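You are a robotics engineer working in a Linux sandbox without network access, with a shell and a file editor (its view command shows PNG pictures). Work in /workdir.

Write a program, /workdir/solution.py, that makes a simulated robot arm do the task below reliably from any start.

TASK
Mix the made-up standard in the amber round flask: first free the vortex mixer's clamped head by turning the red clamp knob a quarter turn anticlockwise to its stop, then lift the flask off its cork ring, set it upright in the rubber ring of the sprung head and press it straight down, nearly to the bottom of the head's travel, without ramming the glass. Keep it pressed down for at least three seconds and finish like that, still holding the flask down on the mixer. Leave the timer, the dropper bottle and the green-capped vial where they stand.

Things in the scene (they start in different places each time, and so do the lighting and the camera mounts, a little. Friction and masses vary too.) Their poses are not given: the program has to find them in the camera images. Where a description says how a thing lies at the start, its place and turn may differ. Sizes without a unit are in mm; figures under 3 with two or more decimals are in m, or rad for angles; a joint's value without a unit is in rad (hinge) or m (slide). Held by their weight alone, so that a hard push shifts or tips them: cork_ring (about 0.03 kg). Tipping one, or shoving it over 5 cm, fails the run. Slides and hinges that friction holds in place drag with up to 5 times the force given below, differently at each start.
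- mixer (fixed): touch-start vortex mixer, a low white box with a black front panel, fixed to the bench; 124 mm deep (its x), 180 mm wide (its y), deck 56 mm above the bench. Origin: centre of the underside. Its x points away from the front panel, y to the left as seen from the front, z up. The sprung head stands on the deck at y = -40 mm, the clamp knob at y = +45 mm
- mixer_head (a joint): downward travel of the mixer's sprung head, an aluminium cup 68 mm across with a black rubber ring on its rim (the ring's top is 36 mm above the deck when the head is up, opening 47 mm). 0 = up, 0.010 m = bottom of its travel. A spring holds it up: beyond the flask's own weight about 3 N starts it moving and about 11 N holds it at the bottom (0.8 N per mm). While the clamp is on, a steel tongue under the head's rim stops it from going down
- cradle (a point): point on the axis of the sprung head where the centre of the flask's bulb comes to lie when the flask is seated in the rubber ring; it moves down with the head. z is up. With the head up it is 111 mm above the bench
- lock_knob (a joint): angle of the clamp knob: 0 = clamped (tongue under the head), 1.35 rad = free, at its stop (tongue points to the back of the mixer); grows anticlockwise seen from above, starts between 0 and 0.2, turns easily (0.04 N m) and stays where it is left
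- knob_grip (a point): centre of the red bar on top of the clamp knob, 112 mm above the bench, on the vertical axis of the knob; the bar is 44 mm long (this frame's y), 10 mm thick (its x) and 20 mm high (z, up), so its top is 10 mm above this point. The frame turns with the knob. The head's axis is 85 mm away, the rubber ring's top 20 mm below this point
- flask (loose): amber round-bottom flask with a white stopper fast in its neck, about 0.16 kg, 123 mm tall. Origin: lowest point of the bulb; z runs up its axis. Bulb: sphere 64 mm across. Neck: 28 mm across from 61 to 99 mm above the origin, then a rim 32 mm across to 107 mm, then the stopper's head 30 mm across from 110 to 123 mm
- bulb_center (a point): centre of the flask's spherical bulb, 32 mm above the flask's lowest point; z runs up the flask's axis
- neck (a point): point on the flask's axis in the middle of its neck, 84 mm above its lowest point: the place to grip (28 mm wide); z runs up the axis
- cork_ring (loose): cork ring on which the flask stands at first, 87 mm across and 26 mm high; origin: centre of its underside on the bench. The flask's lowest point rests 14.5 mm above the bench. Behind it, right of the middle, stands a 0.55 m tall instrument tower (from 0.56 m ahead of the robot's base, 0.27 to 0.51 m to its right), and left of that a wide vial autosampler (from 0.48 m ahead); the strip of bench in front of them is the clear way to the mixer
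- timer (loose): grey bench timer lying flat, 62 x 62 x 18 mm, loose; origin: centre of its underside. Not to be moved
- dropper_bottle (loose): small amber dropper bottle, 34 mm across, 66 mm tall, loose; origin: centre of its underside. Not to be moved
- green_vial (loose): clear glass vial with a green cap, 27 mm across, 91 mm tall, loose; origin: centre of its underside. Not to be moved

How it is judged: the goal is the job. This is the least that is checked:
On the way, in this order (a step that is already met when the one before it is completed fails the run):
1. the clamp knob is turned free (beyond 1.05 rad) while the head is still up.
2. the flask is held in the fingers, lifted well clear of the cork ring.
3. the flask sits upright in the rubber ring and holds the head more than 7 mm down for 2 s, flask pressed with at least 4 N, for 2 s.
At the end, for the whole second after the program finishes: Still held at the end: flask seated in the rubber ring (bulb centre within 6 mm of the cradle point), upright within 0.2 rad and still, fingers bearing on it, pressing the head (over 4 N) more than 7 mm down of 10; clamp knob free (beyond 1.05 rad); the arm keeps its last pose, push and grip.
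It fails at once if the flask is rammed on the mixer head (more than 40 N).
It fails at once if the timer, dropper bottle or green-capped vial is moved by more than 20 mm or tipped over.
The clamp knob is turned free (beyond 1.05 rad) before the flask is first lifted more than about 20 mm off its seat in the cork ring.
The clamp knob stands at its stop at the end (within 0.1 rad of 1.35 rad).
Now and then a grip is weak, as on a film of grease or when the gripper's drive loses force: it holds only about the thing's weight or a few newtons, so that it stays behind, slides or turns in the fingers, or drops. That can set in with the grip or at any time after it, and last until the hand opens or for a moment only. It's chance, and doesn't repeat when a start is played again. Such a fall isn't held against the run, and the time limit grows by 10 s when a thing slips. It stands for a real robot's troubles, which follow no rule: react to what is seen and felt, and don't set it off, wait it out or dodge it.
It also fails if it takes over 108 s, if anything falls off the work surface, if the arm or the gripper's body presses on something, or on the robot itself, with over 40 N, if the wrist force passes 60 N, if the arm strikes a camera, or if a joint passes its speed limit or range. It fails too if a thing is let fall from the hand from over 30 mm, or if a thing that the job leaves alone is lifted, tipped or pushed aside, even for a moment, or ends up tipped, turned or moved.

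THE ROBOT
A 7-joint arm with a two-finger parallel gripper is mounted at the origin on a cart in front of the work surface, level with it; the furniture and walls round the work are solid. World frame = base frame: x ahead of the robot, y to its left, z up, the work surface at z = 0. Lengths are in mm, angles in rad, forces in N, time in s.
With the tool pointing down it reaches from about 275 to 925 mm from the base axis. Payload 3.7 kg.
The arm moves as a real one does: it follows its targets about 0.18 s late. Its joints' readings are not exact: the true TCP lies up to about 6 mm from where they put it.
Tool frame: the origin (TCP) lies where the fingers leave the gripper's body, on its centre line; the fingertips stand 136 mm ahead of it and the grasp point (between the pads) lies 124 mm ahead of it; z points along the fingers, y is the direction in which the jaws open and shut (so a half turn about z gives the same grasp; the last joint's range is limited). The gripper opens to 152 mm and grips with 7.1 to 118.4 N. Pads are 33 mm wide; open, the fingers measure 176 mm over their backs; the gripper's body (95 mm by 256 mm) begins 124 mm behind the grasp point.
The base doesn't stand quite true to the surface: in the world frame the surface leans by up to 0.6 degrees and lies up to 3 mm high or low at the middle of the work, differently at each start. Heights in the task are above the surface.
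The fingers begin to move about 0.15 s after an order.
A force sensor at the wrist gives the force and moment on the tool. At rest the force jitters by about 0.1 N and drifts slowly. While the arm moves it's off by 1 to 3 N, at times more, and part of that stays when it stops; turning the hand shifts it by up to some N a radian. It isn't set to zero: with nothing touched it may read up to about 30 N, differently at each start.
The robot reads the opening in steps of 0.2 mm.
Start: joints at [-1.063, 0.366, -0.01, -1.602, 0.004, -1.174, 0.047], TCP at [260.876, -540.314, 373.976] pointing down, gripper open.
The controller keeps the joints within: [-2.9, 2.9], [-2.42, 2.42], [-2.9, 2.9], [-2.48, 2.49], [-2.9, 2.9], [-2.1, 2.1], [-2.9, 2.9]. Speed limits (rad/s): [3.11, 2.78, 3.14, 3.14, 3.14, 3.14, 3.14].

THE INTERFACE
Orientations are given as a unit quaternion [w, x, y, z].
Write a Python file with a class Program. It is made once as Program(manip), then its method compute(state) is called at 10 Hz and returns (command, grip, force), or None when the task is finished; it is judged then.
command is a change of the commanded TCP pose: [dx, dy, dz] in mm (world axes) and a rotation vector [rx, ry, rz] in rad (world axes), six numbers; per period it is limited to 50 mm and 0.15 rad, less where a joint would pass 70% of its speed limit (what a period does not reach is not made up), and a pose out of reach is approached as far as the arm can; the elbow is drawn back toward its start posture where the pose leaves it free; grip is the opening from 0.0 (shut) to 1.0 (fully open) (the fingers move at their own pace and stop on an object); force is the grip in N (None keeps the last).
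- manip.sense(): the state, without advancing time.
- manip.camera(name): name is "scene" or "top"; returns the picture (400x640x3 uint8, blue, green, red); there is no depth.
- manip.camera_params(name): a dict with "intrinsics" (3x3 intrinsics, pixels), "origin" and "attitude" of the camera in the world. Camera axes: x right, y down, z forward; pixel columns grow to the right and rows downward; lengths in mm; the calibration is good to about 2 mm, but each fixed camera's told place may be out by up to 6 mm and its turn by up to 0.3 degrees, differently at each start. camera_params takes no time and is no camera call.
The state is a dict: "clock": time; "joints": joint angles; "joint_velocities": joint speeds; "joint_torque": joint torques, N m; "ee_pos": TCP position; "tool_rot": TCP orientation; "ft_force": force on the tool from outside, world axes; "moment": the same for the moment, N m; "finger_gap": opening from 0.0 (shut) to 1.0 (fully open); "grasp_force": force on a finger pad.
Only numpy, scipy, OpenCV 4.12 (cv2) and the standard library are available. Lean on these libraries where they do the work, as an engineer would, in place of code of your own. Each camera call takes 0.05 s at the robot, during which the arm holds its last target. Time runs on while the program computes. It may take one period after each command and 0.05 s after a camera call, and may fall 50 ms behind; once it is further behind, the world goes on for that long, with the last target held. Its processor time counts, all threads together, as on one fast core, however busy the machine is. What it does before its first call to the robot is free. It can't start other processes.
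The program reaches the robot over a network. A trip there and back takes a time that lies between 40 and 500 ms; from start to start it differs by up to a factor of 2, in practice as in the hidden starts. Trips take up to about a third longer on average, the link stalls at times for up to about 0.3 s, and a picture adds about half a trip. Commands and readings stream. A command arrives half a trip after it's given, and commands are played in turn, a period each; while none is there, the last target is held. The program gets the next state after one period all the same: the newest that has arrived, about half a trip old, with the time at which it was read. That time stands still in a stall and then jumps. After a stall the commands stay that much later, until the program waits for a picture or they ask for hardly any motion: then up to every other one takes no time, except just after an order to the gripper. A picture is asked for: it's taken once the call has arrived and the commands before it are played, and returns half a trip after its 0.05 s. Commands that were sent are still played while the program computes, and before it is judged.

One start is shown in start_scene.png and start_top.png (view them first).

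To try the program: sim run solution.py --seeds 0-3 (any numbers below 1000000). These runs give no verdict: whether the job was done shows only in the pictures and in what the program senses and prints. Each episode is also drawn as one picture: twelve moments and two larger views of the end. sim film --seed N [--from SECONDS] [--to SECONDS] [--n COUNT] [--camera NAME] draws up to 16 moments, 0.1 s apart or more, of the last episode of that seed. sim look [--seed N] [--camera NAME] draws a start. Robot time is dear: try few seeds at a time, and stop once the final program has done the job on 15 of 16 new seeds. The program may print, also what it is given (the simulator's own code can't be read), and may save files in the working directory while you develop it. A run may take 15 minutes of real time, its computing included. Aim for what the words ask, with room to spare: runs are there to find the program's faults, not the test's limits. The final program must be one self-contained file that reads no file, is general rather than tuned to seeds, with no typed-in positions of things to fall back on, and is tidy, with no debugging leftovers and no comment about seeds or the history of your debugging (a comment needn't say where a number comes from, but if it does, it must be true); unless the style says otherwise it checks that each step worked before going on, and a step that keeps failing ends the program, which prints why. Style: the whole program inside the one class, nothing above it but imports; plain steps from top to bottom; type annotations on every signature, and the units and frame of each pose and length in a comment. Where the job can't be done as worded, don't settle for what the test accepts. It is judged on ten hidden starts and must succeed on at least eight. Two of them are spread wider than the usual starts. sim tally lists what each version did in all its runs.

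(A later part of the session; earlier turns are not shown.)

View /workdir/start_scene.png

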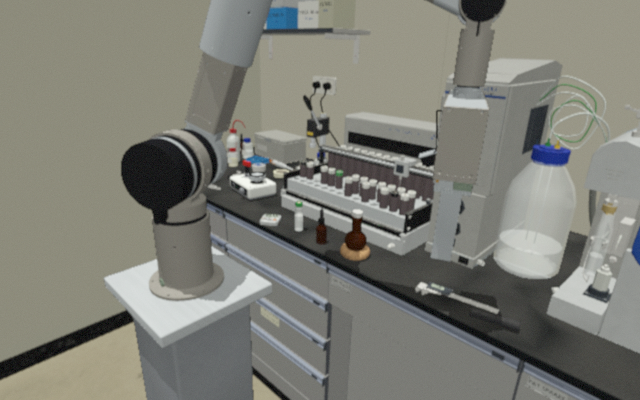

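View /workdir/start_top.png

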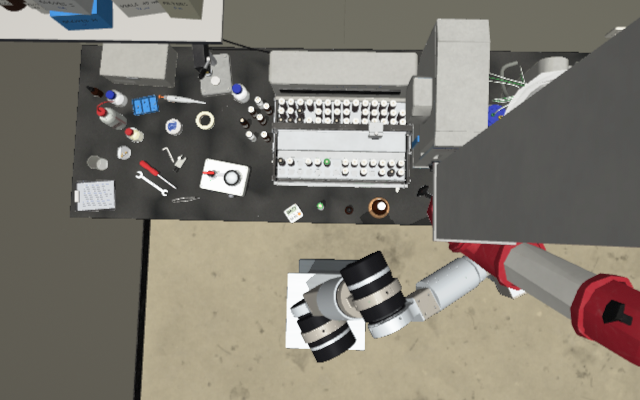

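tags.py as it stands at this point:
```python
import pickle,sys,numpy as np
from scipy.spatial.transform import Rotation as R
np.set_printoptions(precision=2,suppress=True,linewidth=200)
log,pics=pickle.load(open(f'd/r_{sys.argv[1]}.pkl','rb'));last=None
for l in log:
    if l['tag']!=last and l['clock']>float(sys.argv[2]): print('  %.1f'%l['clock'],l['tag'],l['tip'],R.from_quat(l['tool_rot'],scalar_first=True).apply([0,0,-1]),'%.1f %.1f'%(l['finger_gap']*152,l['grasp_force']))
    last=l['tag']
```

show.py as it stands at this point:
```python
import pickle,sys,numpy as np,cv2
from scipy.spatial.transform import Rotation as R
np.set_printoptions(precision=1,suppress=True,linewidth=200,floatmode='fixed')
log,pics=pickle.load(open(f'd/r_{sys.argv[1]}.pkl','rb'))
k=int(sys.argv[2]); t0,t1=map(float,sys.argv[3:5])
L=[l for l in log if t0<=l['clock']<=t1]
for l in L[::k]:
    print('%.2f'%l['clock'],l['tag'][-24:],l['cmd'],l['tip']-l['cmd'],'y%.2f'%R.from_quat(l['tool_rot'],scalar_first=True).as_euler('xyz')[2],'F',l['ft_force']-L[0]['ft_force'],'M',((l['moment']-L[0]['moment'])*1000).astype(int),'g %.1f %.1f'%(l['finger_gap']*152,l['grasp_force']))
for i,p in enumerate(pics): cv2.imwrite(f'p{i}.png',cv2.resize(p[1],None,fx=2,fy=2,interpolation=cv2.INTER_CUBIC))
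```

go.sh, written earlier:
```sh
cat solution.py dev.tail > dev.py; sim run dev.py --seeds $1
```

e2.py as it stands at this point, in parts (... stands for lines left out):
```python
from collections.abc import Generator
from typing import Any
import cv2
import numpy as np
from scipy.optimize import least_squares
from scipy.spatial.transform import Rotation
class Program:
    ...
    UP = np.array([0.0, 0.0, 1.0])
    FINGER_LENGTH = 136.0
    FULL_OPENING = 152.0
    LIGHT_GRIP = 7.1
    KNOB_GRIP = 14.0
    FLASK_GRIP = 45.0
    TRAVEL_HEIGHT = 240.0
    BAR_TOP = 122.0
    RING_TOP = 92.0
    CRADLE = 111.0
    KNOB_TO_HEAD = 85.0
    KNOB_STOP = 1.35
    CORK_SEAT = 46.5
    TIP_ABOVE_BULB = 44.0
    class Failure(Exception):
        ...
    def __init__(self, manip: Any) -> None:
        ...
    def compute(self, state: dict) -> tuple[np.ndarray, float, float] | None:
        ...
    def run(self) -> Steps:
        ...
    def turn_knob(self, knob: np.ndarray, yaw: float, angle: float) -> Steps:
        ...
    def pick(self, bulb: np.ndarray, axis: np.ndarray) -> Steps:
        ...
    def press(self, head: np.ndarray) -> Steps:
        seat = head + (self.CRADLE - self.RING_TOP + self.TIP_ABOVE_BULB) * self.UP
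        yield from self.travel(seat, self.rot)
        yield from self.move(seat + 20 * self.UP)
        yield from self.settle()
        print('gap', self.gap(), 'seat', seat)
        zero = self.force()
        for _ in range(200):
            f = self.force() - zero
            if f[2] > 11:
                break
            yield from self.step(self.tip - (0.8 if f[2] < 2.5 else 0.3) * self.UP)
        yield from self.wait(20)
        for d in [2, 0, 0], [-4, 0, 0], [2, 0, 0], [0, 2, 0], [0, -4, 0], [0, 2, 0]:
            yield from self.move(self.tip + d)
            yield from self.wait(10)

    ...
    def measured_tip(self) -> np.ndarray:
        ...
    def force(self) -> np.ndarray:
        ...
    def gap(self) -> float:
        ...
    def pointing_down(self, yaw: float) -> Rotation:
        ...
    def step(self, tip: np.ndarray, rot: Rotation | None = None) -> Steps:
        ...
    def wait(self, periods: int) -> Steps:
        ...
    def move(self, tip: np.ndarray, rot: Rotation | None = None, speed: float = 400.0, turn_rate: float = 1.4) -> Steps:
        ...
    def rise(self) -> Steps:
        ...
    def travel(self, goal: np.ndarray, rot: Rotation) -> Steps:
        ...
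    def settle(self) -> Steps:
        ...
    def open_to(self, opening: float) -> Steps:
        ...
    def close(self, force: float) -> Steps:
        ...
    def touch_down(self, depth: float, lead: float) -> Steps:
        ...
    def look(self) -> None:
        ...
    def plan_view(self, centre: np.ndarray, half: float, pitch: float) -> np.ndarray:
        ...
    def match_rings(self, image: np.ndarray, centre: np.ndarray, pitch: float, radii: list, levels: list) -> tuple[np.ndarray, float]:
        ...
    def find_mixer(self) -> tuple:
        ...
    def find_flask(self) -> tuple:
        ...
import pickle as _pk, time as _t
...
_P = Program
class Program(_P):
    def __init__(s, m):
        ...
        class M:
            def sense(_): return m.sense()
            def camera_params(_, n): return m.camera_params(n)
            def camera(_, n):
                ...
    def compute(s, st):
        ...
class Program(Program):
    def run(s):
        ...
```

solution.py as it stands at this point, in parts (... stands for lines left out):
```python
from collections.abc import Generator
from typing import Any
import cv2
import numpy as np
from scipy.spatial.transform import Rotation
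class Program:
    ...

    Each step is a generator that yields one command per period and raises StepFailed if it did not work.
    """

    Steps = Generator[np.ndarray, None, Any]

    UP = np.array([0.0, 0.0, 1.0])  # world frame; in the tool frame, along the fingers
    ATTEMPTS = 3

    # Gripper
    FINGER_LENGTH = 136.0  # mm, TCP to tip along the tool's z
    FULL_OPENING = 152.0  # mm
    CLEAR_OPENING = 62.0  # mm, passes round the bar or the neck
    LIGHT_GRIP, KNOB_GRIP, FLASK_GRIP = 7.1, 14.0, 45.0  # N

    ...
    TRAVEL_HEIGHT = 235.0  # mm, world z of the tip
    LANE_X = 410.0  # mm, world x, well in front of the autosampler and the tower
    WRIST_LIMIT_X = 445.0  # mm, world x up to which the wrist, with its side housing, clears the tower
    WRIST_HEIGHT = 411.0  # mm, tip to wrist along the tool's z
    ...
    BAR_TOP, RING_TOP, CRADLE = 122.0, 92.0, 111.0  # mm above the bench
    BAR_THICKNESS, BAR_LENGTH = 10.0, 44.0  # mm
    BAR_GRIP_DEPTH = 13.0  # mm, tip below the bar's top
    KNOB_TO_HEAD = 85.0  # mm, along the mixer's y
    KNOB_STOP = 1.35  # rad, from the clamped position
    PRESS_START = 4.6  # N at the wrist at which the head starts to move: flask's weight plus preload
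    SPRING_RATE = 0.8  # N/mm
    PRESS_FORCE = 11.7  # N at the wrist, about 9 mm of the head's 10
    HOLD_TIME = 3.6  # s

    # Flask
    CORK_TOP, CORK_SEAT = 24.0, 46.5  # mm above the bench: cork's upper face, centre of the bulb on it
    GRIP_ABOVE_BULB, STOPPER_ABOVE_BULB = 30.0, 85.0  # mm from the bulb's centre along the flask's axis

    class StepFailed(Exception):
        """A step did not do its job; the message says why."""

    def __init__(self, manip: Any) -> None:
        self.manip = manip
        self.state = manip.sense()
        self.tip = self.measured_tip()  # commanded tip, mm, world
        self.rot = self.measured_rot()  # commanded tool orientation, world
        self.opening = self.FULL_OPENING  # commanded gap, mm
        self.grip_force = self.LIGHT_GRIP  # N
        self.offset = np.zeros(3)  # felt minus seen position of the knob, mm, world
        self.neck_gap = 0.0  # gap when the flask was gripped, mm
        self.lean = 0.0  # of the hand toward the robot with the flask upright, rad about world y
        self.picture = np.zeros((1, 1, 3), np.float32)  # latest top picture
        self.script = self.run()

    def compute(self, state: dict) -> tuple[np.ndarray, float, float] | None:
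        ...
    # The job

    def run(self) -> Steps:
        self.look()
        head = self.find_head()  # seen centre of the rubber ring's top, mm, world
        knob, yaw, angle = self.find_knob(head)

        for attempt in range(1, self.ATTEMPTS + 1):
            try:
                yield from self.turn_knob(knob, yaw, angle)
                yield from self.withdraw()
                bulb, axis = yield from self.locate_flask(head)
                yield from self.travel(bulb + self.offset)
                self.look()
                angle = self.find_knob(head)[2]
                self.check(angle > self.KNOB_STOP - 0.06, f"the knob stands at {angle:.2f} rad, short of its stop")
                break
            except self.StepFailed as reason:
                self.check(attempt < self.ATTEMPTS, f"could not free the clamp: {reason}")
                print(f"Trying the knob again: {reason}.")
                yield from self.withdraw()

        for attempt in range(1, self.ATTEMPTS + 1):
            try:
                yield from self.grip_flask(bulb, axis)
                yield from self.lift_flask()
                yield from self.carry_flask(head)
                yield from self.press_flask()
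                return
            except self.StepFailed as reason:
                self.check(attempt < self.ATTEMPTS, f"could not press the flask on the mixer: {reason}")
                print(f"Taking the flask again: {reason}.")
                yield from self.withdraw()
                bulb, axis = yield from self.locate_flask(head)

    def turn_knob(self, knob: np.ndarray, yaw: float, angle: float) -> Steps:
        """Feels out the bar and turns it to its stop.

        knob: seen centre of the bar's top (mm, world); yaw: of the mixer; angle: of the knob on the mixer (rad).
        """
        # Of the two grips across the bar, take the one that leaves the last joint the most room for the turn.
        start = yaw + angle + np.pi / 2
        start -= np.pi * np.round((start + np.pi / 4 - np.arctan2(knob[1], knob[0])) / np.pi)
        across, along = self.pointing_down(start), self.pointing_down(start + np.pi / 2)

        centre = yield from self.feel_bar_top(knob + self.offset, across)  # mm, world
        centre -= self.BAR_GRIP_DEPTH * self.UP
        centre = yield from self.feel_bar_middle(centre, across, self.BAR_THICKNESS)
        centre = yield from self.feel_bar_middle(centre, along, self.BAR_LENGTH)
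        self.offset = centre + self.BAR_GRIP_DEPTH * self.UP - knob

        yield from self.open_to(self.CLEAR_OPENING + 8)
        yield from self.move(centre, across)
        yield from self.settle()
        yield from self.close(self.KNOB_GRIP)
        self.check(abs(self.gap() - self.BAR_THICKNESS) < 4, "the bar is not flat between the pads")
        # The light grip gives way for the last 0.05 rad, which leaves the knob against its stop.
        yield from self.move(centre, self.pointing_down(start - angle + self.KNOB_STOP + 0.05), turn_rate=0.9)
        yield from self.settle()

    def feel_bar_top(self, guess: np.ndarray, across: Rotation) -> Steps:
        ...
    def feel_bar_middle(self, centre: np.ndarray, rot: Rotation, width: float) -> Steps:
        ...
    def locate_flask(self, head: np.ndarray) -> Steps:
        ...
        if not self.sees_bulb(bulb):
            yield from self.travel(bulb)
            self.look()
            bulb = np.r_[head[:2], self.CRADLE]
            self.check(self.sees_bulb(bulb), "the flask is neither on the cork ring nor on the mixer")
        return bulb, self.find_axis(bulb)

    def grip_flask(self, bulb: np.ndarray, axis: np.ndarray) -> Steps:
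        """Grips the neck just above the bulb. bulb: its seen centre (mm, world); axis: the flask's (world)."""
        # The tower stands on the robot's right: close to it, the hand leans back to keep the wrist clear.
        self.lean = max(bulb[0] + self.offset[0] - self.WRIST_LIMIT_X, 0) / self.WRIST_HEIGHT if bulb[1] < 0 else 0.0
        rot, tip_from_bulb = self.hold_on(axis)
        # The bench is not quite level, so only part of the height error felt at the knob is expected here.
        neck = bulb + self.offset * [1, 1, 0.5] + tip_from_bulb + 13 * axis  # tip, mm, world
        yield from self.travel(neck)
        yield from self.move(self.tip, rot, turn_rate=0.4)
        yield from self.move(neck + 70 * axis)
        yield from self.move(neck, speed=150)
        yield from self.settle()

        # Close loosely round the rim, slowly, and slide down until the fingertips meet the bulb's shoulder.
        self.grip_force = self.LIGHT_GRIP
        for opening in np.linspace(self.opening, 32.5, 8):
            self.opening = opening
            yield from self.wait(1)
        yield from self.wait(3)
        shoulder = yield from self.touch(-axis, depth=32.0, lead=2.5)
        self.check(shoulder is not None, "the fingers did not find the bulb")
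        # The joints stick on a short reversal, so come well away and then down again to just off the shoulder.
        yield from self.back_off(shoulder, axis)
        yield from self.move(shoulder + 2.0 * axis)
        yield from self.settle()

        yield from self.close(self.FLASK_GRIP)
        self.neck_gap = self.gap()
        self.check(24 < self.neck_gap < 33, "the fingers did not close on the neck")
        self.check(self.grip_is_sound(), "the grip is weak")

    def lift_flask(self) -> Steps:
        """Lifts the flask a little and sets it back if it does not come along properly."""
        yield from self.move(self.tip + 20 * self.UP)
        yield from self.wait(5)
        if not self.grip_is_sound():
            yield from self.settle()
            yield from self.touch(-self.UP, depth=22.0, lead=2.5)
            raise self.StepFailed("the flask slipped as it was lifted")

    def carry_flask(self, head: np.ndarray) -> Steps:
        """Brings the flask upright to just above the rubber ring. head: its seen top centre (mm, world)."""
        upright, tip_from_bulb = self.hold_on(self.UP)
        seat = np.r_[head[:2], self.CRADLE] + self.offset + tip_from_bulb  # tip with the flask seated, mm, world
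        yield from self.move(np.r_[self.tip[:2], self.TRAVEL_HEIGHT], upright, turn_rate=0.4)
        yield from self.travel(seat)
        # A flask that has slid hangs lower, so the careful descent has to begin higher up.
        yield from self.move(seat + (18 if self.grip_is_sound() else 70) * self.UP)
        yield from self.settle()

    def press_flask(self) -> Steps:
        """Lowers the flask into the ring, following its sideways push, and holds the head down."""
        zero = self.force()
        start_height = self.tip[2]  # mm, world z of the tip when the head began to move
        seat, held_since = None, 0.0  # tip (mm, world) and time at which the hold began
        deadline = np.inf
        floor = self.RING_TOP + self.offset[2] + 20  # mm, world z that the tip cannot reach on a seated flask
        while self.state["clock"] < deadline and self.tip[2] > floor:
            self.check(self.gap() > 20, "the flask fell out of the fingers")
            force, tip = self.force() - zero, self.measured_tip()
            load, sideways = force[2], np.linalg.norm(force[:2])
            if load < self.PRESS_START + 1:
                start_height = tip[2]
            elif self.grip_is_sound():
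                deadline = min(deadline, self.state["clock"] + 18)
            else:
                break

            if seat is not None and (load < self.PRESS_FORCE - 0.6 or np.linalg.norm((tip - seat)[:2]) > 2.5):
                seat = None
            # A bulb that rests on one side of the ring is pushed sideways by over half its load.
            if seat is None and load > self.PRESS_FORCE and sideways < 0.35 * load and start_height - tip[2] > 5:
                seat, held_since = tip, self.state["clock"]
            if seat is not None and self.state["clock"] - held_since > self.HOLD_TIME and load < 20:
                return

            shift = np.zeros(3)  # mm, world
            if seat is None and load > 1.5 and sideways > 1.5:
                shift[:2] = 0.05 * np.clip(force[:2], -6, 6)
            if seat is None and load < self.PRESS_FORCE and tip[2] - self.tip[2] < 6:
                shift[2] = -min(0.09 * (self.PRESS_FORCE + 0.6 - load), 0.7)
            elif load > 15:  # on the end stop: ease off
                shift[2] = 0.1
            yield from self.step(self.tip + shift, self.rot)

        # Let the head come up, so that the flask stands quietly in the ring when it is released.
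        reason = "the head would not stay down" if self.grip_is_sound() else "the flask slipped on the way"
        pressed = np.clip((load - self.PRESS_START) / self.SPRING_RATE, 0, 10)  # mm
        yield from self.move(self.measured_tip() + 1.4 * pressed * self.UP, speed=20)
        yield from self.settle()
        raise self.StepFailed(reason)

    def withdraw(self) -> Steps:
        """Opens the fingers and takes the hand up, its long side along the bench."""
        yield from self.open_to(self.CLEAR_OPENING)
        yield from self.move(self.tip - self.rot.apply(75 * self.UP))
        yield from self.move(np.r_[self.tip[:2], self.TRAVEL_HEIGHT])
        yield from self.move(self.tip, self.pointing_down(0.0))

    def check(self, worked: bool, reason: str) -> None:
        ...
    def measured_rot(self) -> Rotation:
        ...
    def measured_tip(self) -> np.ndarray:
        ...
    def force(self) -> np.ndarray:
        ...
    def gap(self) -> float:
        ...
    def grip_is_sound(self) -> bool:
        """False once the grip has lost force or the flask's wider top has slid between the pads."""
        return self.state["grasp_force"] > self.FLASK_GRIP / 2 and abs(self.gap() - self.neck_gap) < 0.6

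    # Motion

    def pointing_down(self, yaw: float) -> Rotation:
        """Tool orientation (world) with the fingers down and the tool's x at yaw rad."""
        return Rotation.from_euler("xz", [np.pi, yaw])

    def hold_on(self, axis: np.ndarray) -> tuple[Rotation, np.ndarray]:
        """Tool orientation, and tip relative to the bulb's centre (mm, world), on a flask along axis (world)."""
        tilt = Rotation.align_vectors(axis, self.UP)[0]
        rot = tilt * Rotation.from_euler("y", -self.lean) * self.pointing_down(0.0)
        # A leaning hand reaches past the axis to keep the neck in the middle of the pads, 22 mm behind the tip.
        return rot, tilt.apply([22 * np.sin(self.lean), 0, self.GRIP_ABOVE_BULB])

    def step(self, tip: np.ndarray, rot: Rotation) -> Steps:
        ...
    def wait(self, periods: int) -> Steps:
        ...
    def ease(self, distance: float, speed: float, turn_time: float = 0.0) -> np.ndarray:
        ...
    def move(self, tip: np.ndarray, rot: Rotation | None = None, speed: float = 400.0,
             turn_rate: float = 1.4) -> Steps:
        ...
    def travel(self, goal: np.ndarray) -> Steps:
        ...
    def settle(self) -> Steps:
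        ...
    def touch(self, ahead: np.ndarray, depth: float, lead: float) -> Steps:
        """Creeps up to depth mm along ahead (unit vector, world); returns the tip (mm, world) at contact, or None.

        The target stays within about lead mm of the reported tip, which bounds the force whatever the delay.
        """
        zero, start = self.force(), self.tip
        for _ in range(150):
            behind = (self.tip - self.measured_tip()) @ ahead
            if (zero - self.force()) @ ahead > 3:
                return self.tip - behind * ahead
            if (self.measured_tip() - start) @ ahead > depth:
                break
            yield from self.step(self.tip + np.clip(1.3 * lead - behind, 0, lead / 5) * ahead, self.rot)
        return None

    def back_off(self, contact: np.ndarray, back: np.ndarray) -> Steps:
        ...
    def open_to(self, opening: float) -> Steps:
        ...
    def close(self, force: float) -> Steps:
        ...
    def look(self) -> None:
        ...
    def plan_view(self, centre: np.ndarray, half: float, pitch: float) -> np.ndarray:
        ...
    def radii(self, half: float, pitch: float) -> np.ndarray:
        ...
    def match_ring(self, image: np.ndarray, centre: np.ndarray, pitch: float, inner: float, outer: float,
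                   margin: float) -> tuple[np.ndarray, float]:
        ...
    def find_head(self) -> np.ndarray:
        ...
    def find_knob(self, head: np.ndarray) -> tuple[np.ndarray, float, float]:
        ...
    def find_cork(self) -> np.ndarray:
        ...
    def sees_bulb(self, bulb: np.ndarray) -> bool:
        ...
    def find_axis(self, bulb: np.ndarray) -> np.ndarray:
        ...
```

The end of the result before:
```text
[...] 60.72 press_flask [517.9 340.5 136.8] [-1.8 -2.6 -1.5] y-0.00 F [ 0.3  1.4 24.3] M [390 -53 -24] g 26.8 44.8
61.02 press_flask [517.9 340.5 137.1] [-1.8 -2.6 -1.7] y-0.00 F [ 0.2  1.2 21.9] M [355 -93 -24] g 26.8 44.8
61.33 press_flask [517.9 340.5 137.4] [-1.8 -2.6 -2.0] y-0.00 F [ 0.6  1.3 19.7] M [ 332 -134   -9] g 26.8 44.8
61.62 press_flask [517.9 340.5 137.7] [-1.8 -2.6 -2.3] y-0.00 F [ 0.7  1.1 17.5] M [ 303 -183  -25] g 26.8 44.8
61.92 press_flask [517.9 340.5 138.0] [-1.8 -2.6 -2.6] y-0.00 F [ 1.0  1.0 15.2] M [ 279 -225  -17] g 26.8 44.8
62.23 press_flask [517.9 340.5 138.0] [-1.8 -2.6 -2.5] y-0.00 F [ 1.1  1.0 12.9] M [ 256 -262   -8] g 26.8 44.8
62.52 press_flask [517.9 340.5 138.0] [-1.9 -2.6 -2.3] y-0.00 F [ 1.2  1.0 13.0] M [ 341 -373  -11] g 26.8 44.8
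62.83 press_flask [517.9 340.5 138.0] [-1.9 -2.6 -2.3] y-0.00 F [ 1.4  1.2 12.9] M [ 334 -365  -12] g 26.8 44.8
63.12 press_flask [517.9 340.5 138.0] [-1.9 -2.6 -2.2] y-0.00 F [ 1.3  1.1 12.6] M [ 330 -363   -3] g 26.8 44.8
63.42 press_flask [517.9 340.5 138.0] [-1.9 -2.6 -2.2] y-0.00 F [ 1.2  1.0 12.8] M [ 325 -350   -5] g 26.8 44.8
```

```bash
cd /workdir; cat > edit.py <<'E'
s=open('solution.py').read()
def rep(a,b):
    global s
    assert s.count(a)==1,a
    s=s.replace(a,b)
def between(a,b,new):
    global s
    i=s.index(a); j=s.index(b,i); s=s[:i]+new+s[j:]
rep("    ATTEMPTS = 3\n","    ATTEMPTS = 4\n")
rep('''along the flask's axis

''','''along the flask's axis
    NECK_GAP = 27.5  # mm; a firm grip reads less than this on the neck and more on the flask's wider top

''')
rep('''    def __init__(self''','''    class Slipped(StepFailed):
        """The grip gave way, but the flask stands on a ring with the fingers still round it."""

    def __init__(self''')
rep('''        self.neck_gap = 0.0  # gap when the flask was gripped, mm
''','''        self.grip_gap = 0.0  # gap when the flask was gripped, mm
        self.axis = self.UP  # of the flask between the fingers, unit vector, world
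''')
between('''        for attempt in range(1, self.ATTEMPTS + 1):
            try:
                yield from self.grip_flask''',"    def turn_knob",'''        yield from self.reach_flask(bulb, axis)
        for attempt in range(1, self.ATTEMPTS + 1):
            try:
                yield from self.grip_flask()
                yield from self.lift_flask()
                yield from self.carry_flask(head)
                yield from self.press_flask()
                return
            except self.StepFailed as reason:
                self.check(attempt < self.ATTEMPTS, f"could not press the flask on the mixer: {reason}")
                print(f"Taking the flask again: {reason}.")
                if isinstance(reason, self.Slipped):
                    yield from self.open_to(44.0)
                    yield from self.move(self.tip + 8 * self.axis)
                else:
                    yield from self.withdraw()
                    bulb, axis = yield from self.locate_flask(head)
                    yield from self.reach_flask(bulb, axis)

''')
between("    def grip_flask","        # The tower stands",'''    def reach_flask(self, bulb: np.ndarray, axis: np.ndarray) -> Steps:
        """Lowers the open fingers round the neck. bulb: its seen centre (mm, world); axis: the flask's (world)."""
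        self.axis = axis
''')
rep("        rot, tip_from_bulb = self.hold_on(axis)","        rot, tip_from_bulb = self.holding_pose()")
rep('''    def hold_on(self, axis: np.ndarray) -> tuple[Rotation, np.ndarray]:
        """Tool orientation, and tip relative to the bulb's centre (mm, world), on a flask along axis (world)."""
        tilt = Rotation.align_vectors(axis, self.UP)[0]''','''    def holding_pose(self) -> tuple[Rotation, np.ndarray]:
        """Tool orientation (world) and tip relative to the bulb's centre (mm, world) when holding the flask."""
        tilt = Rotation.align_vectors(self.axis, self.UP)[0]''')
between("        yield from self.move(neck, speed=150)","    def press_flask",'''        yield from self.move(neck, speed=150)

    def grip_flask(self) -> Steps:
        """Grips the neck just above the bulb, where the flask's wider top lies above the pads."""
        # A slow, light squeeze stands the flask straight between the pads.
        yield from self.settle()
        self.grip_force = self.LIGHT_GRIP
        for opening in np.arange(self.opening, 32, -5.0):
            self.opening = opening
            yield from self.wait(1)
        yield from self.close(self.KNOB_GRIP)
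        self.check(24 < self.gap() < 34, "the fingers did not close on the flask")

        # Slide down with the jaws loose until the fingertips meet the bulb's shoulder.
        self.opening = 34.0
        yield from self.wait(6)
        shoulder = yield from self.touch(-self.axis, depth=32.0 + self.slide_allowance, lead=2.5)
        self.check(shoulder is not None, "the fingers did not find the bulb")
        # The joints stick on a short reversal, so come well away and then down again to just off the shoulder.
        yield from self.back_off(shoulder, self.axis)
        self.opening = 40.0
        yield from self.move(shoulder + 2.5 * self.axis)
        yield from self.settle()

        for _ in range(self.ATTEMPTS):
            yield from self.close(self.FLASK_GRIP)
            self.grip_gap = self.gap()
            self.check(24 < self.grip_gap < 34, "the fingers did not close on the neck")
            if self.grip_is_sound():
                return
            print("Closing again: the grip is weak.")
            yield from self.open_to(44.0)
        raise self.StepFailed("the grip stays weak")

    def lift_flask(self) -> Steps:
        """Lifts the flask a little and sets it back if it does not come along properly."""
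        yield from self.move(self.tip + 18 * self.UP)
        yield from self.wait(5)
        if not self.grip_is_sound():
            yield from self.settle()
            yield from self.touch(-self.UP, depth=19.0, lead=2.5)
            self.check(self.gap() > 20, "the flask fell out of the fingers")
            raise self.Slipped("the grip gave way at the lift")

    def carry_flask(self, head: np.ndarray) -> Steps:
        """Brings the flask upright to just above the rubber ring. head: its seen top centre (mm, world)."""
        self.axis = self.UP
        upright, tip_from_bulb = self.holding_pose()
        seat = np.r_[head[:2], self.CRADLE] + self.offset + tip_from_bulb  # tip with the flask seated, mm, world
        if np.linalg.norm((seat - self.tip)[:2]) > 60:
            yield from self.move(np.r_[self.tip[:2], self.TRAVEL_HEIGHT], upright, turn_rate=0.4)
            yield from self.travel(seat)
        # A flask that has slid, or is held by its top, hangs lower, so the careful descent begins higher up.
        clearance = 18 if self.gap() < self.NECK_GAP else 60  # mm
        yield from self.move(seat + clearance * self.UP, upright, turn_rate=0.4)
        yield from self.settle()

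''')
rep("32.0 + self.slide_allowance","55.0")
between("            if seat is None and load < self.PRESS_FORCE and","            elif load > 15",'''            lag = tip[2] - self.tip[2]
            if seat is None and load < self.PRESS_FORCE and lag < 6:
                # The arm is yet to make up its lag and tends to overshoot, so the last newtons are crept up on.
                coming = load + self.SPRING_RATE * lag
                shift[2] = -np.clip(0.12 * (self.PRESS_FORCE - 0.5 - coming), 0.06, 0.7)
''')
rep("PRESS_FORCE = 11.7 ","PRESS_FORCE = 11.6 ")
rep("load < self.PRESS_FORCE - 0.6 or","load < self.PRESS_FORCE - 0.5 or")
between('''        reason = "the head would not''',"    def withdraw",'''        slipped = not self.grip_is_sound()
        pressed = np.clip((load - self.PRESS_START) / self.SPRING_RATE, 0, 10)  # mm
        yield from self.move(self.measured_tip() + 1.4 * pressed * self.UP, speed=20)
        yield from self.wait(5)
        raise self.Slipped("the grip gave way") if slipped else self.StepFailed("the head would not stay down")

''')
rep("abs(self.gap() - self.neck_gap)","abs(self.gap() - self.grip_gap)")
rep("        for _ in range(150):","        for _ in range(200):")
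open('solution.py','w').write(s)
E
python3 edit.py;  sh go.sh 103,104,107-112 | grep -v drawn; python3 summ.py 8
```

```text
seed 103: stopped at 108.01 s: out of time (108.01 s, 0.15 s of it while the program computed)
  peaks (forces smoothed over 0.04 s; joint_speed as a share of its limit): {'wrist_N': 19.79, 'joint_speed': 0.4}
  printed:
    Taking the flask again: the head would not stay down.
    Taking the flask again: the fingers did not close on the flask.
    Taking the flask again: the fingers did not close on the flask.
seed 104: ran (69.98 s, 0.1 s of it while the program computed)
  peaks (forces smoothed over 0.04 s; joint_speed as a share of its limit): {'wrist_N': 18.87, 'joint_speed': 0.42}
  printed:
    Closing again: the grip is weak.
    Done: the flask is held down on the mixer.
    log 295012
seed 107: ran (68.06 s, 0.06 s of it while the program computed)
  peaks (forces smoothed over 0.04 s; joint_speed as a share of its limit): {'wrist_N': 21.91, 'joint_speed': 0.39}
  printed:
    Trying the knob again: the cork ring is not in sight.
    Trying the knob again: the fingers did not close on the bar.
    Trying the knob again: the fingers did not close on the bar.
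    Gave up: could not free the clamp: the fingers did not close on the bar.
    log 293518
seed 108: ran (60.54 s, 0.11 s of it while the program computed)
  peaks (forces smoothed over 0.04 s; joint_speed as a share of its limit): {'wrist_N': 18.31, 'joint_speed': 0.39}
  printed:
    Done: the flask is held down on the mixer.
    log 273193
seed 109: ran (69.83 s, 0.12 s of it while the program computed)
  peaks (forces smoothed over 0.04 s; joint_speed as a share of its limit): {'wrist_N': 18.61, 'joint_speed': 0.42}
  printed:
    Done: the flask is held down on the mixer.
    log 282631
seed 110: ran (60.03 s, 0.12 s of it while the program computed)
  peaks (forces smoothed over 0.04 s; joint_speed as a share of its limit): {'wrist_N': 19.1, 'joint_speed': 0.39}
  printed:
    Done: the flask is held down on the mixer.
    log 270228
seed 111: ran (66.66 s, 0.05 s of it while the program computed)
  peaks (forces smoothed over 0.04 s; joint_speed as a share of its limit): {'wrist_N': 18.33, 'joint_speed': 0.39}
  printed:
    Done: the flask is held down on the mixer.
    log 319076
seed 112: ran (65.46 s, 0.12 s of it while the program computed)
  peaks (forces smoothed over 0.04 s; joint_speed as a share of its limit): {'wrist_N': 15.46, 'joint_speed': 0.42}
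  printed:
    Done: the flask is held down on the mixer.
    log 278384
8 run
273193 t59 h-sh 2.9 Fclose 1 gap 26.8-26.8 gf 45-45 Fend [ 3.6  4.2 11.9] hold 11.6-12.2 depth 11.0 shift [ -1.4   0.7 -26.9] q7 2.4
d/r_293518.pkl no press
295012 t68 h-sh 2.9 Fclose 2 gap 26.8-26.8 gf 45-45 Fend [-1.1 -0.4 12.7] hold 12.5-15.0 depth 10.7 shift [  0.9   0.4 -28.2] q7 2.0
288202 t102 h-sh 17.7 Fclose 2 gap 26.8-26.8 gf 45-45 Fend [-0.1 -0.3 -0.3] hold -0.4-9.7 depth -6.2 shift [ -2.2  -0.9 -17.4] q7 2.2
270228 t58 h-sh 2.8 Fclose 2 gap 26.8-26.8 gf 45-45 Fend [-0.6  0.2 12.6] hold 12.3-12.8 depth 10.7 shift [  0.9   0.9 -28. ] q7 2.3
282631 t68 h-sh 2.9 Fclose -0 gap 26.8-26.8 gf 45-45 Fend [-0.9 -0.4 12.8] hold 12.6-13.1 depth 10.9 shift [  0.7   0.2 -28.7] q7 2.2
319076 t65 h-sh 2.8 Fclose 1 gap 26.8-26.8 gf 45-45 Fend [-1.1  0.6 12.2] hold 12.0-12.4 depth 14.9 shift [ -5.1   0.7 -27.3] q7 2.5
278384 t64 h-sh 2.9 Fclose 1 gap 26.8-27.3 gf 10-45 Fend [ 4.3  3.7 12.3] hold 11.9-12.3 depth 9.8 shift [  0.3  -0.3 -22.3] q7 2.0
```

```bash
cd /workdir; python3 tags.py 293518 22 | head -40; python3 show.py 293518 50 0 1 >/dev/null; cp p1.png a.png; python3 tags.py 288202 34; python3 show.py 288202 4 51 76 | cut -c1-150; python3 - <<'E'
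import pickle
log,_=pickle.load(open('d/r_278384.pkl','rb'))
for l in log:
    if l['clock']>40 and 3<l['grasp_force']<44: print('%.1f'%l['clock'],l['tag'],l['finger_gap']*152,l['grasp_force'])
E
```

View /workdir/a.png

```text
  22.2 turn_knob/move [489.92 424.21 111.76] [-0.  0.  1.] 9.9 14.0
  24.4 turn_knob/settle [490.98 425.62 112.13] [-0. -0.  1.] 9.9 14.0
  24.8 withdraw/open_to [490.94 425.69 112.13] [-0. -0.  1.] 10.1 14.0
  25.4 withdraw/move [489.59 420.23 112.55] [-0.  0.  1.] 60.1 0.0
  27.1 withdraw/open_to [489.52 424.44 236.59] [-0. -0.  1.] 61.9 0.0
  27.5 withdraw/move [490.01 424.49 243.11] [-0.01 -0.01  1.  ] 61.9 0.0
  29.2 turn_knob/feel_bar_top/travel/move [491.09 422.58 250.11] [-0. -0.  1.] 61.9 0.0
  29.3 turn_knob/feel_bar_top/move [491.68 421.32 241.37] [-0.  0.  1.] 61.9 0.0
  30.3 turn_knob/feel_bar_top/settle [490.56 423.21 166.63] [-0.  0.  1.] 6.0 0.0
  31.7 turn_knob/feel_bar_top/touch [489.46 423.84 144.6 ] [-0.  0.  1.] 6.0 0.0
  35.9 turn_knob/feel_bar_top/back_off [489.5  423.88 123.94] [-0.  0.  1.] 6.0 4.4
  36.6 turn_knob/feel_bar_middle/open_to [485.9  420.52 127.1 ] [0.01 0.01 1.  ] 6.0 0.0
  37.2 turn_knob/feel_bar_middle/move [489.41 423.78 136.97] [-0.  0.  1.] 57.8 0.0
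  37.7 turn_knob/feel_bar_middle/settle [493.13 427.37 136.27] [-0.01 -0.01  1.  ] 60.1 0.0
  38.7 turn_knob/feel_bar_middle/close [489.91 423.44 111.89] [-0.  0.  1.] 60.1 0.0
  39.4 withdraw/open_to [489.84 424.61 111.75] [-0. -0.  1.] 44.0 7.1
  39.8 withdraw/move [490.38 424.15 111.67] [-0.  0.  1.] 57.5 0.0
  42.2 turn_knob/feel_bar_top/travel/move [493.25 427.07 239.96] [-0.01 -0.01  1.  ] 61.9 0.0
  42.3 turn_knob/feel_bar_top/move [493.15 427.05 240.  ] [-0.01 -0.01  1.  ] 61.9 0.0
  43.3 turn_knob/feel_bar_top/settle [494.13 422.23 174.42] [-0.01 -0.    1.  ] 6.0 0.0
  45.2 turn_knob/feel_bar_top/touch [489.15 423.49 142.7 ] [0. 0. 1.] 6.0 0.0
  49.4 turn_knob/feel_bar_top/back_off [489.46 423.86 123.99] [-0.  0.  1.] 6.0 2.7
  50.1 turn_knob/feel_bar_middle/open_to [487.26 421.66 130.07] [0.01 0.01 1.  ] 6.0 0.0
  50.7 turn_knob/feel_bar_middle/move [489.24 423.98 137.05] [-0.  0.  1.] 57.8 0.0
  51.2 turn_knob/feel_bar_middle/settle [493.28 427.26 136.41] [-0.01 -0.01  1.  ] 60.1 0.0
  51.8 turn_knob/feel_bar_middle/close [489.83 424.05 112.22] [-0.  0.  1.] 60.1 0.0
  52.5 withdraw/open_to [490.11 424.28 112.06] [-0.  0.  1.] 44.0 7.1
  52.9 withdraw/move [489.8  424.03 111.21] [-0.  0.  1.] 57.5 0.0
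  55.3 turn_knob/feel_bar_top/travel/move [493.23 427.1  239.96] [-0.01 -0.01  1.  ] 61.9 0.0
  55.4 turn_knob/feel_bar_top/move [493.14 427.08 240.  ] [-0.01 -0.01  1.  ] 61.9 0.0
  56.4 turn_knob/feel_bar_top/settle [494.11 422.23 174.42] [-0.01 -0.    1.  ] 6.0 0.0
  58.3 turn_knob/feel_bar_top/touch [489.16 423.49 142.73] [0. 0. 1.] 6.0 0.0
  62.9 turn_knob/feel_bar_top/back_off [489.48 423.86 123.96] [-0.  0.  1.] 6.0 4.4
  63.6 turn_knob/feel_bar_middle/open_to [485.95 420.42 126.76] [0.01 0.01 1.  ] 6.0 0.0
  64.2 turn_knob/feel_bar_middle/move [489.26 423.89 136.96] [-0.  0.  1.] 52.0 0.0
  64.7 turn_knob/feel_bar_middle/settle [491.21 425.23 137.17] [-0.01 -0.    1.  ] 60.1 0.0
  65.4 turn_knob/feel_bar_middle/close [489.84 424.02 112.15] [-0.  0.  1.] 60.1 0.0
  66.1  [490.13 424.25 112.02] [-0.  0.  1.] 44.0 7.1
  35.1 grip_flask/settle [ 510.02 -410.64  117.45] [-0.15 -0.    0.99] 61.9 0.0
  36.2 grip_flask [ 509.77 -410.02   89.42] [-0.15 -0.    0.99] 61.9 0.0
  36.8 grip_flask/close [ 510.13 -410.55   91.31] [-0.15 -0.    0.99] 51.8 0.0
  37.4 grip_flask [ 510.23 -410.59   91.43] [-0.15  0.    0.99] 28.4 14.0
  38.0 grip_flask/touch [ 509.9  -410.35   91.31] [-0.15 -0.    0.99] 33.9 0.0
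  42.7 grip_flask/back_off [ 510.27 -410.93   73.43] [-0.15  0.    0.99] 33.9 1.6
  43.4 grip_flask/move [ 506.73 -408.24   79.02] [-0.14 -0.01  0.99] 33.9 0.0
  43.7 grip_flask/settle [ 509.53 -410.58   85.59] [-0.15 -0.    0.99] 33.9 0.0
  44.7 grip_flask/close [ 510.34 -410.56   76.87] [-0.15  0.    0.99] 39.9 0.0
  45.4 lift_flask/move [ 510.11 -410.72   76.66] [-0.15  0.    0.99] 26.8 44.6
  45.8 lift_flask [ 510.12 -410.71   76.66] [-0.15  0.    0.99] 26.8 44.6
  46.3 carry_flask/move [ 510.2  -409.24   93.38] [-0.15 -0.    0.99] 26.8 44.6
  47.3 carry_flask/travel [ 510.93 -410.94  197.82] [-0.15  0.    0.99] 26.8 44.6
  50.3 carry_flask/move [534.54 358.13 239.49] [-0.16 -0.    0.99] 26.8 44.6
  51.1 carry_flask/settle [555.11 382.67 192.1 ] [-0.15  0.    0.99] 26.8 44.6
  52.4 press_flask [553.47 382.3  161.91] [-0.15  0.    0.99] 26.8 44.6
  73.7 press_flask/move [551.88 381.41 135.95] [-0.16 -0.01  0.99] 26.8 44.6
  75.0 press_flask [552.32 381.44 141.79] [-0.16 -0.    0.99] 26.8 44.6
  75.5 withdraw/open_to [551.43 381.26 143.26] [-0.15  0.    0.99] 26.8 44.6
  76.0 withdraw/move [552.13 381.13 145.57] [-0.15 -0.    0.99] 55.7 0.0
  77.4 reach_flask/travel [540.49 381.57 230.21] [-0.15 -0.    0.99] 61.9 0.0
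  80.6 reach_flask/move [ 490.92 -372.39  237.32] [-0.01  0.    1.  ] 61.9 0.0
  82.8 grip_flask/settle [ 504.67 -395.98  134.43] [-0.14  0.    0.99] 61.9 0.0
  84.1 grip_flask [ 503.69 -394.94   88.68] [-0.13 -0.    0.99] 61.9 0.0
  84.7 grip_flask/close [ 504.34 -395.55   91.37] [-0.14  0.    0.99] 57.3 0.0
  85.6 withdraw/open_to [ 504.34 -395.57   91.4 ] [-0.14  0.    0.99] 0.5 0.0
  86.3 withdraw/move [ 504.33 -395.57   91.4 ] [-0.14  0.    0.99] 57.3 0.0
  88.0 locate_flask/travel [ 493.95 -396.53  220.62] [-0.14  0.    0.99] 61.9 0.0
  91.0 reach_flask/travel [528.19 354.22 238.17] [-0.01 -0.    1.  ] 61.9 0.0
  94.3 reach_flask/move [ 494.47 -375.19  238.2 ] [-0.  0.  1.] 61.9 0.0
  96.4 grip_flask/settle [ 504.35 -395.53  117.44] [-0.14 -0.    0.99] 61.9 0.0
  97.5 grip_flask [ 504.07 -395.06   89.77] [-0.14 -0.    0.99] 61.9 0.0
  98.1 grip_flask/close [ 504.25 -395.5    90.97] [-0.14 -0.    0.99] 51.8 0.0
  98.9 withdraw/open_to [ 504.33 -395.56   91.4 ] [-0.14  0.    0.99] 0.5 0.0
  99.5 withdraw/move [ 504.34 -395.57   91.41] [-0.14  0.    0.99] 58.7 0.0
  101.2 locate_flask/travel [ 493.32 -397.1   230.65] [-0.14  0.    0.99] 61.9 0.0
51.07 carry_flask/settle [553.4 382.7 161.3] [ 1.7 -0.1 30.8] y0.00 F [0.0 0.0 0.0] M [0 0 0] g 26.8 44.6
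51.47 carry_flask/settle [553.4 382.7 161.3] [ 0.1 -0.5  1.3] y-0.00 F [-0.5  0.2  0.8] M [ 24 -49   1] g 26.8 44.6
51.86 carry_flask/settle [553.4 382.7 161.3] [-2.8 -2.9 -1.7] y0.00 F [-1.6  0.6  0.5] M [-12  24  -6] g 26.8 44.6
52.27 carry_flask/settle [553.4 382.7 161.3] [-0.0 -0.5  0.5] y-0.00 F [-0.8  0.2  0.6] M [  4 -30  -3] g 26.8 44.6
52.67 press_flask [553.4 382.7 158.5] [ 0.2 -0.3  3.4] y-0.00 F [-0.8  0.1  0.7] M [ 15 -32  -1] g 26.8 44.6
53.07 press_flask [553.4 382.7 155.7] [ 0.2 -0.3  3.8] y-0.00 F [-0.7  0.2  0.6] M [ 16 -29  -5] g 26.8 44.6
53.47 press_flask [553.4 382.7 152.9] [ 0.2 -0.3  3.8] y-0.00 F [-0.7  0.3  0.6] M [  6 -23  -2] g 26.8 44.6
53.86 press_flask [553.4 382.7 150.1] [ 0.2 -0.3  3.9] y-0.00 F [-0.6  0.4  0.7] M [ 17 -21   0] g 26.8 44.6
54.26 press_flask [553.4 382.7 147.3] [ 0.2 -0.3  3.9] y-0.00 F [-0.9  0.3  0.7] M [  9 -21   0] g 26.8 44.6
54.67 press_flask [553.4 382.7 144.5] [ 0.2 -0.3  3.8] y-0.00 F [-0.9  0.2  0.9] M [  8 -21 -18] g 26.8 44.6
55.06 press_flask [553.4 382.7 141.7] [ 0.3 -0.2  3.9] y-0.00 F [-0.8  0.4  0.7] M [  9 -20  -2] g 26.8 44.6
55.47 press_flask [553.1 382.6 139.2] [ 0.3 -0.4  3.8] y-0.00 F [-4.1 -1.6  5.9] M [-527  739  -71] g 26.8 44.6
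55.87 press_flask [552.2 382.0 138.0] [1.4 0.2 2.9] y-0.00 F [-6.1 -3.0  7.6] M [-978 1267 -129] g 26.8 44.6
56.26 press_flask [551.0 381.2 137.1] [2.6 1.0 3.3] y-0.00 F [-6.7 -3.8  7.7] M [-1214  1474  -176] g 26.8 44.6
56.67 press_flask [549.8 380.3 136.6] [3.8 1.9 4.0] y-0.00 F [-7.3 -4.5  7.8] M [-1463  1674  -203] g 26.8 44.6
57.06 press_flask [548.6 379.4 136.2] [4.9 2.9 4.6] y-0.00 F [-6.9 -4.5  7.9] M [-1459  1696  -200] g 26.8 44.6
57.47 press_flask [547.7 378.6 135.8] [5.5 3.5 4.3] y-0.00 F [-5.0 -2.5  7.9] M [-976  908 -140] g 26.8 44.6
57.87 press_flask [546.9 378.1 135.3] [5.5 3.6 4.1] y-0.00 F [-4.1 -2.1  7.6] M [-760  699 -113] g 26.8 44.6
58.27 press_flask [546.4 377.7 134.9] [5.9 3.9 4.3] y-0.00 F [-3.0 -1.6  7.8] M [-561  378  -69] g 26.8 44.6
58.67 press_flask [546.0 377.3 134.7] [6.1 4.2 4.4] y-0.00 F [-2.4 -1.1  7.9] M [-406  139  -59] g 26.8 44.6
59.07 press_flask [545.9 377.2 134.4] [6.2 4.3 4.6] y-0.00 F [-1.7 -0.6  8.1] M [-299  -15  -61] g 26.8 44.6
59.47 press_flask [545.9 377.2 134.2] [6.2 4.3 4.9] y-0.00 F [-1.5 -0.5  7.8] M [-236  -87  -54] g 26.8 44.6
59.87 press_flask [545.9 377.2 134.0] [6.1 4.3 5.2] y-0.00 F [-1.4 -0.3  7.9] M [-230  -92  -46] g 26.8 44.6
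60.27 press_flask [545.9 377.2 133.7] [6.1 4.3 5.6] y-0.00 F [-1.5 -0.5  7.8] M [-231 -105  -36] g 26.8 44.6
60.67 press_flask [545.9 377.2 133.5] [6.1 4.3 5.9] y-0.00 F [-1.4 -0.5  7.5] M [-238  -83  -37] g 26.8 44.6
61.07 press_flask [545.9 377.2 133.4] [6.1 4.3 6.1] y-0.00 F [-1.4 -0.5  7.6] M [-258  -71  -42] g 26.8 44.6
61.47 press_flask [545.9 377.2 133.2] [6.1 4.3 5.3] y-0.00 F [-0.9 -0.1  8.2] M [ -98 -243  -28] g 26.8 44.6
61.87 press_flask [545.9 377.2 132.9] [6.1 4.3 5.4] y-0.00 F [-1.0  0.2  8.5] M [ -79 -269  -27] g 26.8 44.6
62.26 press_flask [545.9 377.2 132.7] [6.1 4.3 5.5] y-0.00 F [-0.9 -0.1  8.6] M [ -79 -267  -34] g 26.8 44.6
62.67 press_flask [545.9 377.2 132.5] [6.1 4.3 5.5] y-0.00 F [-0.8 -0.0  8.8] M [ -96 -245  -30] g 26.8 44.6
63.06 press_flask [545.9 377.2 132.2] [6.1 4.3 5.5] y-0.00 F [-1.1 -0.0  9.1] M [-121 -219  -29] g 26.8 44.6
63.47 press_flask [545.9 377.2 132.0] [6.1 4.3 5.5] y-0.00 F [-1.2  0.0  9.2] M [-147 -187  -29] g 26.8 44.6
63.87 press_flask [545.9 377.2 131.7] [6.1 4.3 5.6] y-0.00 F [-1.4 -0.3  9.4] M [-164 -143  -37] g 26.8 44.6
64.27 press_flask [545.9 377.2 131.5] [6.1 4.3 5.6] y-0.00 F [-1.5 -0.2  9.5] M [-201 -104  -40] g 26.8 44.6
64.66 press_flask [545.9 377.2 131.3] [6.1 4.3 5.7] y-0.00 F [-1.8 -0.5  9.6] M [-232  -58  -33] g 26.8 44.6
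65.06 press_flask [545.9 377.2 131.0] [6.2 4.3 5.7] y-0.00 F [-1.7 -0.5  9.7] M [-256   -3  -38] g 26.8 44.6
65.46 press_flask [545.7 377.0 130.8] [6.4 4.5 5.8] y-0.00 F [-2.1 -0.6  9.8] M [-312   59  -44] g 26.8 44.6
65.87 press_flask [545.4 376.8 130.5] [6.7 4.7 6.0] y-0.00 F [-2.6 -1.1  9.9] M [-424  189  -54] g 26.8 44.6
66.27 press_flask [545.2 376.6 130.4] [6.8 4.8 5.8] y-0.00 F [-1.4 -0.4 10.2] M [-192 -119  -28] g 26.8 44.6
66.67 press_flask [545.2 376.6 130.2] [6.8 4.8 5.8] y-0.00 F [-1.2  0.0 10.1] M [-115 -193  -22] g 26.8 44.6
67.06 press_flask [545.2 376.6 129.9] [6.8 4.8 6.0] y-0.00 F [-1.3  0.0 10.3] M [-105 -143  -23] g 26.8 44.6
67.47 press_flask [545.2 376.6 129.9] [6.8 4.8 6.0] y-0.00 F [-1.3 -0.0 10.5] M [-102 -109  -22] g 26.8 44.6
67.86 press_flask [545.2 376.6 129.9] [6.8 4.8 6.0] y-0.00 F [-1.6  0.1 10.4] M [-99 -71 -10] g 26.8 44.6
68.27 press_flask [545.2 376.6 129.9] [6.8 4.8 6.1] y-0.00 F [-1.7  0.1 10.4] M [-74 -61 -17] g 26.8 44.6
68.66 press_flask [545.2 376.6 129.9] [6.8 4.8 6.1] y-0.00 F [-1.7  0.3 10.4] M [-66 -56 -14] g 26.8 44.6
69.07 press_flask [545.2 376.6 129.9] [6.8 4.8 6.1] y0.00 F [-1.8  0.2 10.4] M [-35 -48 -16] g 26.8 44.6
69.47 press_flask [545.2 376.6 129.9] [6.8 4.8 6.1] y0.00 F [-1.7  0.2 10.4] M [-21 -38 -18] g 26.8 44.6
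69.86 press_flask [545.2 376.6 129.9] [6.8 4.8 6.1] y0.00 F [-1.8  0.3 10.4] M [-11 -31 -17] g 26.8 44.6
70.27 press_flask [545.2 376.6 129.9] [6.8 4.8 6.1] y0.00 F [-1.7  0.3 10.4] M [ 13 -25 -13] g 26.8 44.6
70.67 press_flask [545.2 376.6 129.9] [6.8 4.8 6.1] y0.00 F [-1.9  0.4 10.3] M [ 14 -29  -4] g 26.8 44.6
71.07 press_flask [545.2 376.6 129.9] [6.8 4.8 6.1] y0.00 F [-1.6  0.4 10.4] M [ 24 -30 -15] g 26.8 44.6
71.47 press_flask [545.2 376.6 129.9] [6.7 4.8 6.1] y-0.00 F [-1.0 -0.2 10.2] M [-117 -325  -26] g 26.8 44.6
71.87 press_flask [545.2 376.6 129.9] [6.7 4.8 6.1] y-0.00 F [-0.9 -0.0 10.2] M [-125 -320  -28] g 26.8 44.6
72.26 press_flask [545.2 376.6 129.9] [6.7 4.8 6.1] y-0.00 F [-0.8 -0.1 10.3] M [-132 -325  -18] g 26.8 44.6
72.67 press_flask [545.2 376.6 129.9] [6.7 4.8 6.1] y-0.00 F [-0.7 -0.1 10.3] M [-119 -321  -19] g 26.8 44.6
73.07 press_flask [545.2 376.6 129.9] [6.7 4.8 6.1] y-0.00 F [-0.7 -0.3 10.3] M [-121 -328  -27] g 26.8 44.6
73.46 press_flask [545.2 376.6 129.9] [6.7 4.8 6.1] y-0.00 F [-0.8 -0.2 10.2] M [-127 -327  -22] g 26.8 44.6
73.87 press_flask/move [546.1 377.3 131.9] [5.8 4.1 4.1] y-0.00 F [-0.9 -0.1 10.3] M [-124 -324  -15] g 26.8 44.6
74.27 press_flask/move [548.9 379.3 138.2] [ 3.0  2.1 -2.3] y-0.00 F [-0.8 -0.2 10.3] M [-102 -339  -38] g 26.8 44.6
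74.67 press_flask/move [551.5 381.1 143.9] [ 0.6  0.3 -5.5] y0.00 F [-2.6  0.9  8.1] M [273 209  20] g 26.8 44.6
75.07 press_flask [551.9 381.4 144.8] [ 0.0 -0.1 -2.3] y0.00 F [-0.5 -0.1  0.3] M [ -7 -16  -2] g 26.8 44.6
75.47 withdraw/open_to [551.9 381.4 144.8] [-0.5 -0.1 -1.6] y0.00 F [-0.5  0.1  0.3] M [ 16 -34   0] g 26.8 44.6
75.87 withdraw/open_to [551.9 381.4 144.8] [ 0.2 -0.4  0.3] y-0.00 F [-0.8  0.2  2.3] M [ 16 -69   6] g 36.0 0.0
43.4 grip_flask/back_off 33.93284365162644 3.4734316170215607
43.5 grip_flask/back_off 33.93284365162644 3.4991812496446073
50.6 carry_flask/move 27.054564533053515 18.96343320608139
50.7 carry_flask/settle 27.283840503672614 10.018283484969288
50.8 carry_flask/settle 27.283840503672614 9.890029248199426
50.9 carry_flask/settle 27.283840503672614 9.884111971841776
51.0 carry_flask/settle 27.283840503672614 9.885671748415916
51.1 carry_flask/settle 27.283840503672614 9.884049275860889
```

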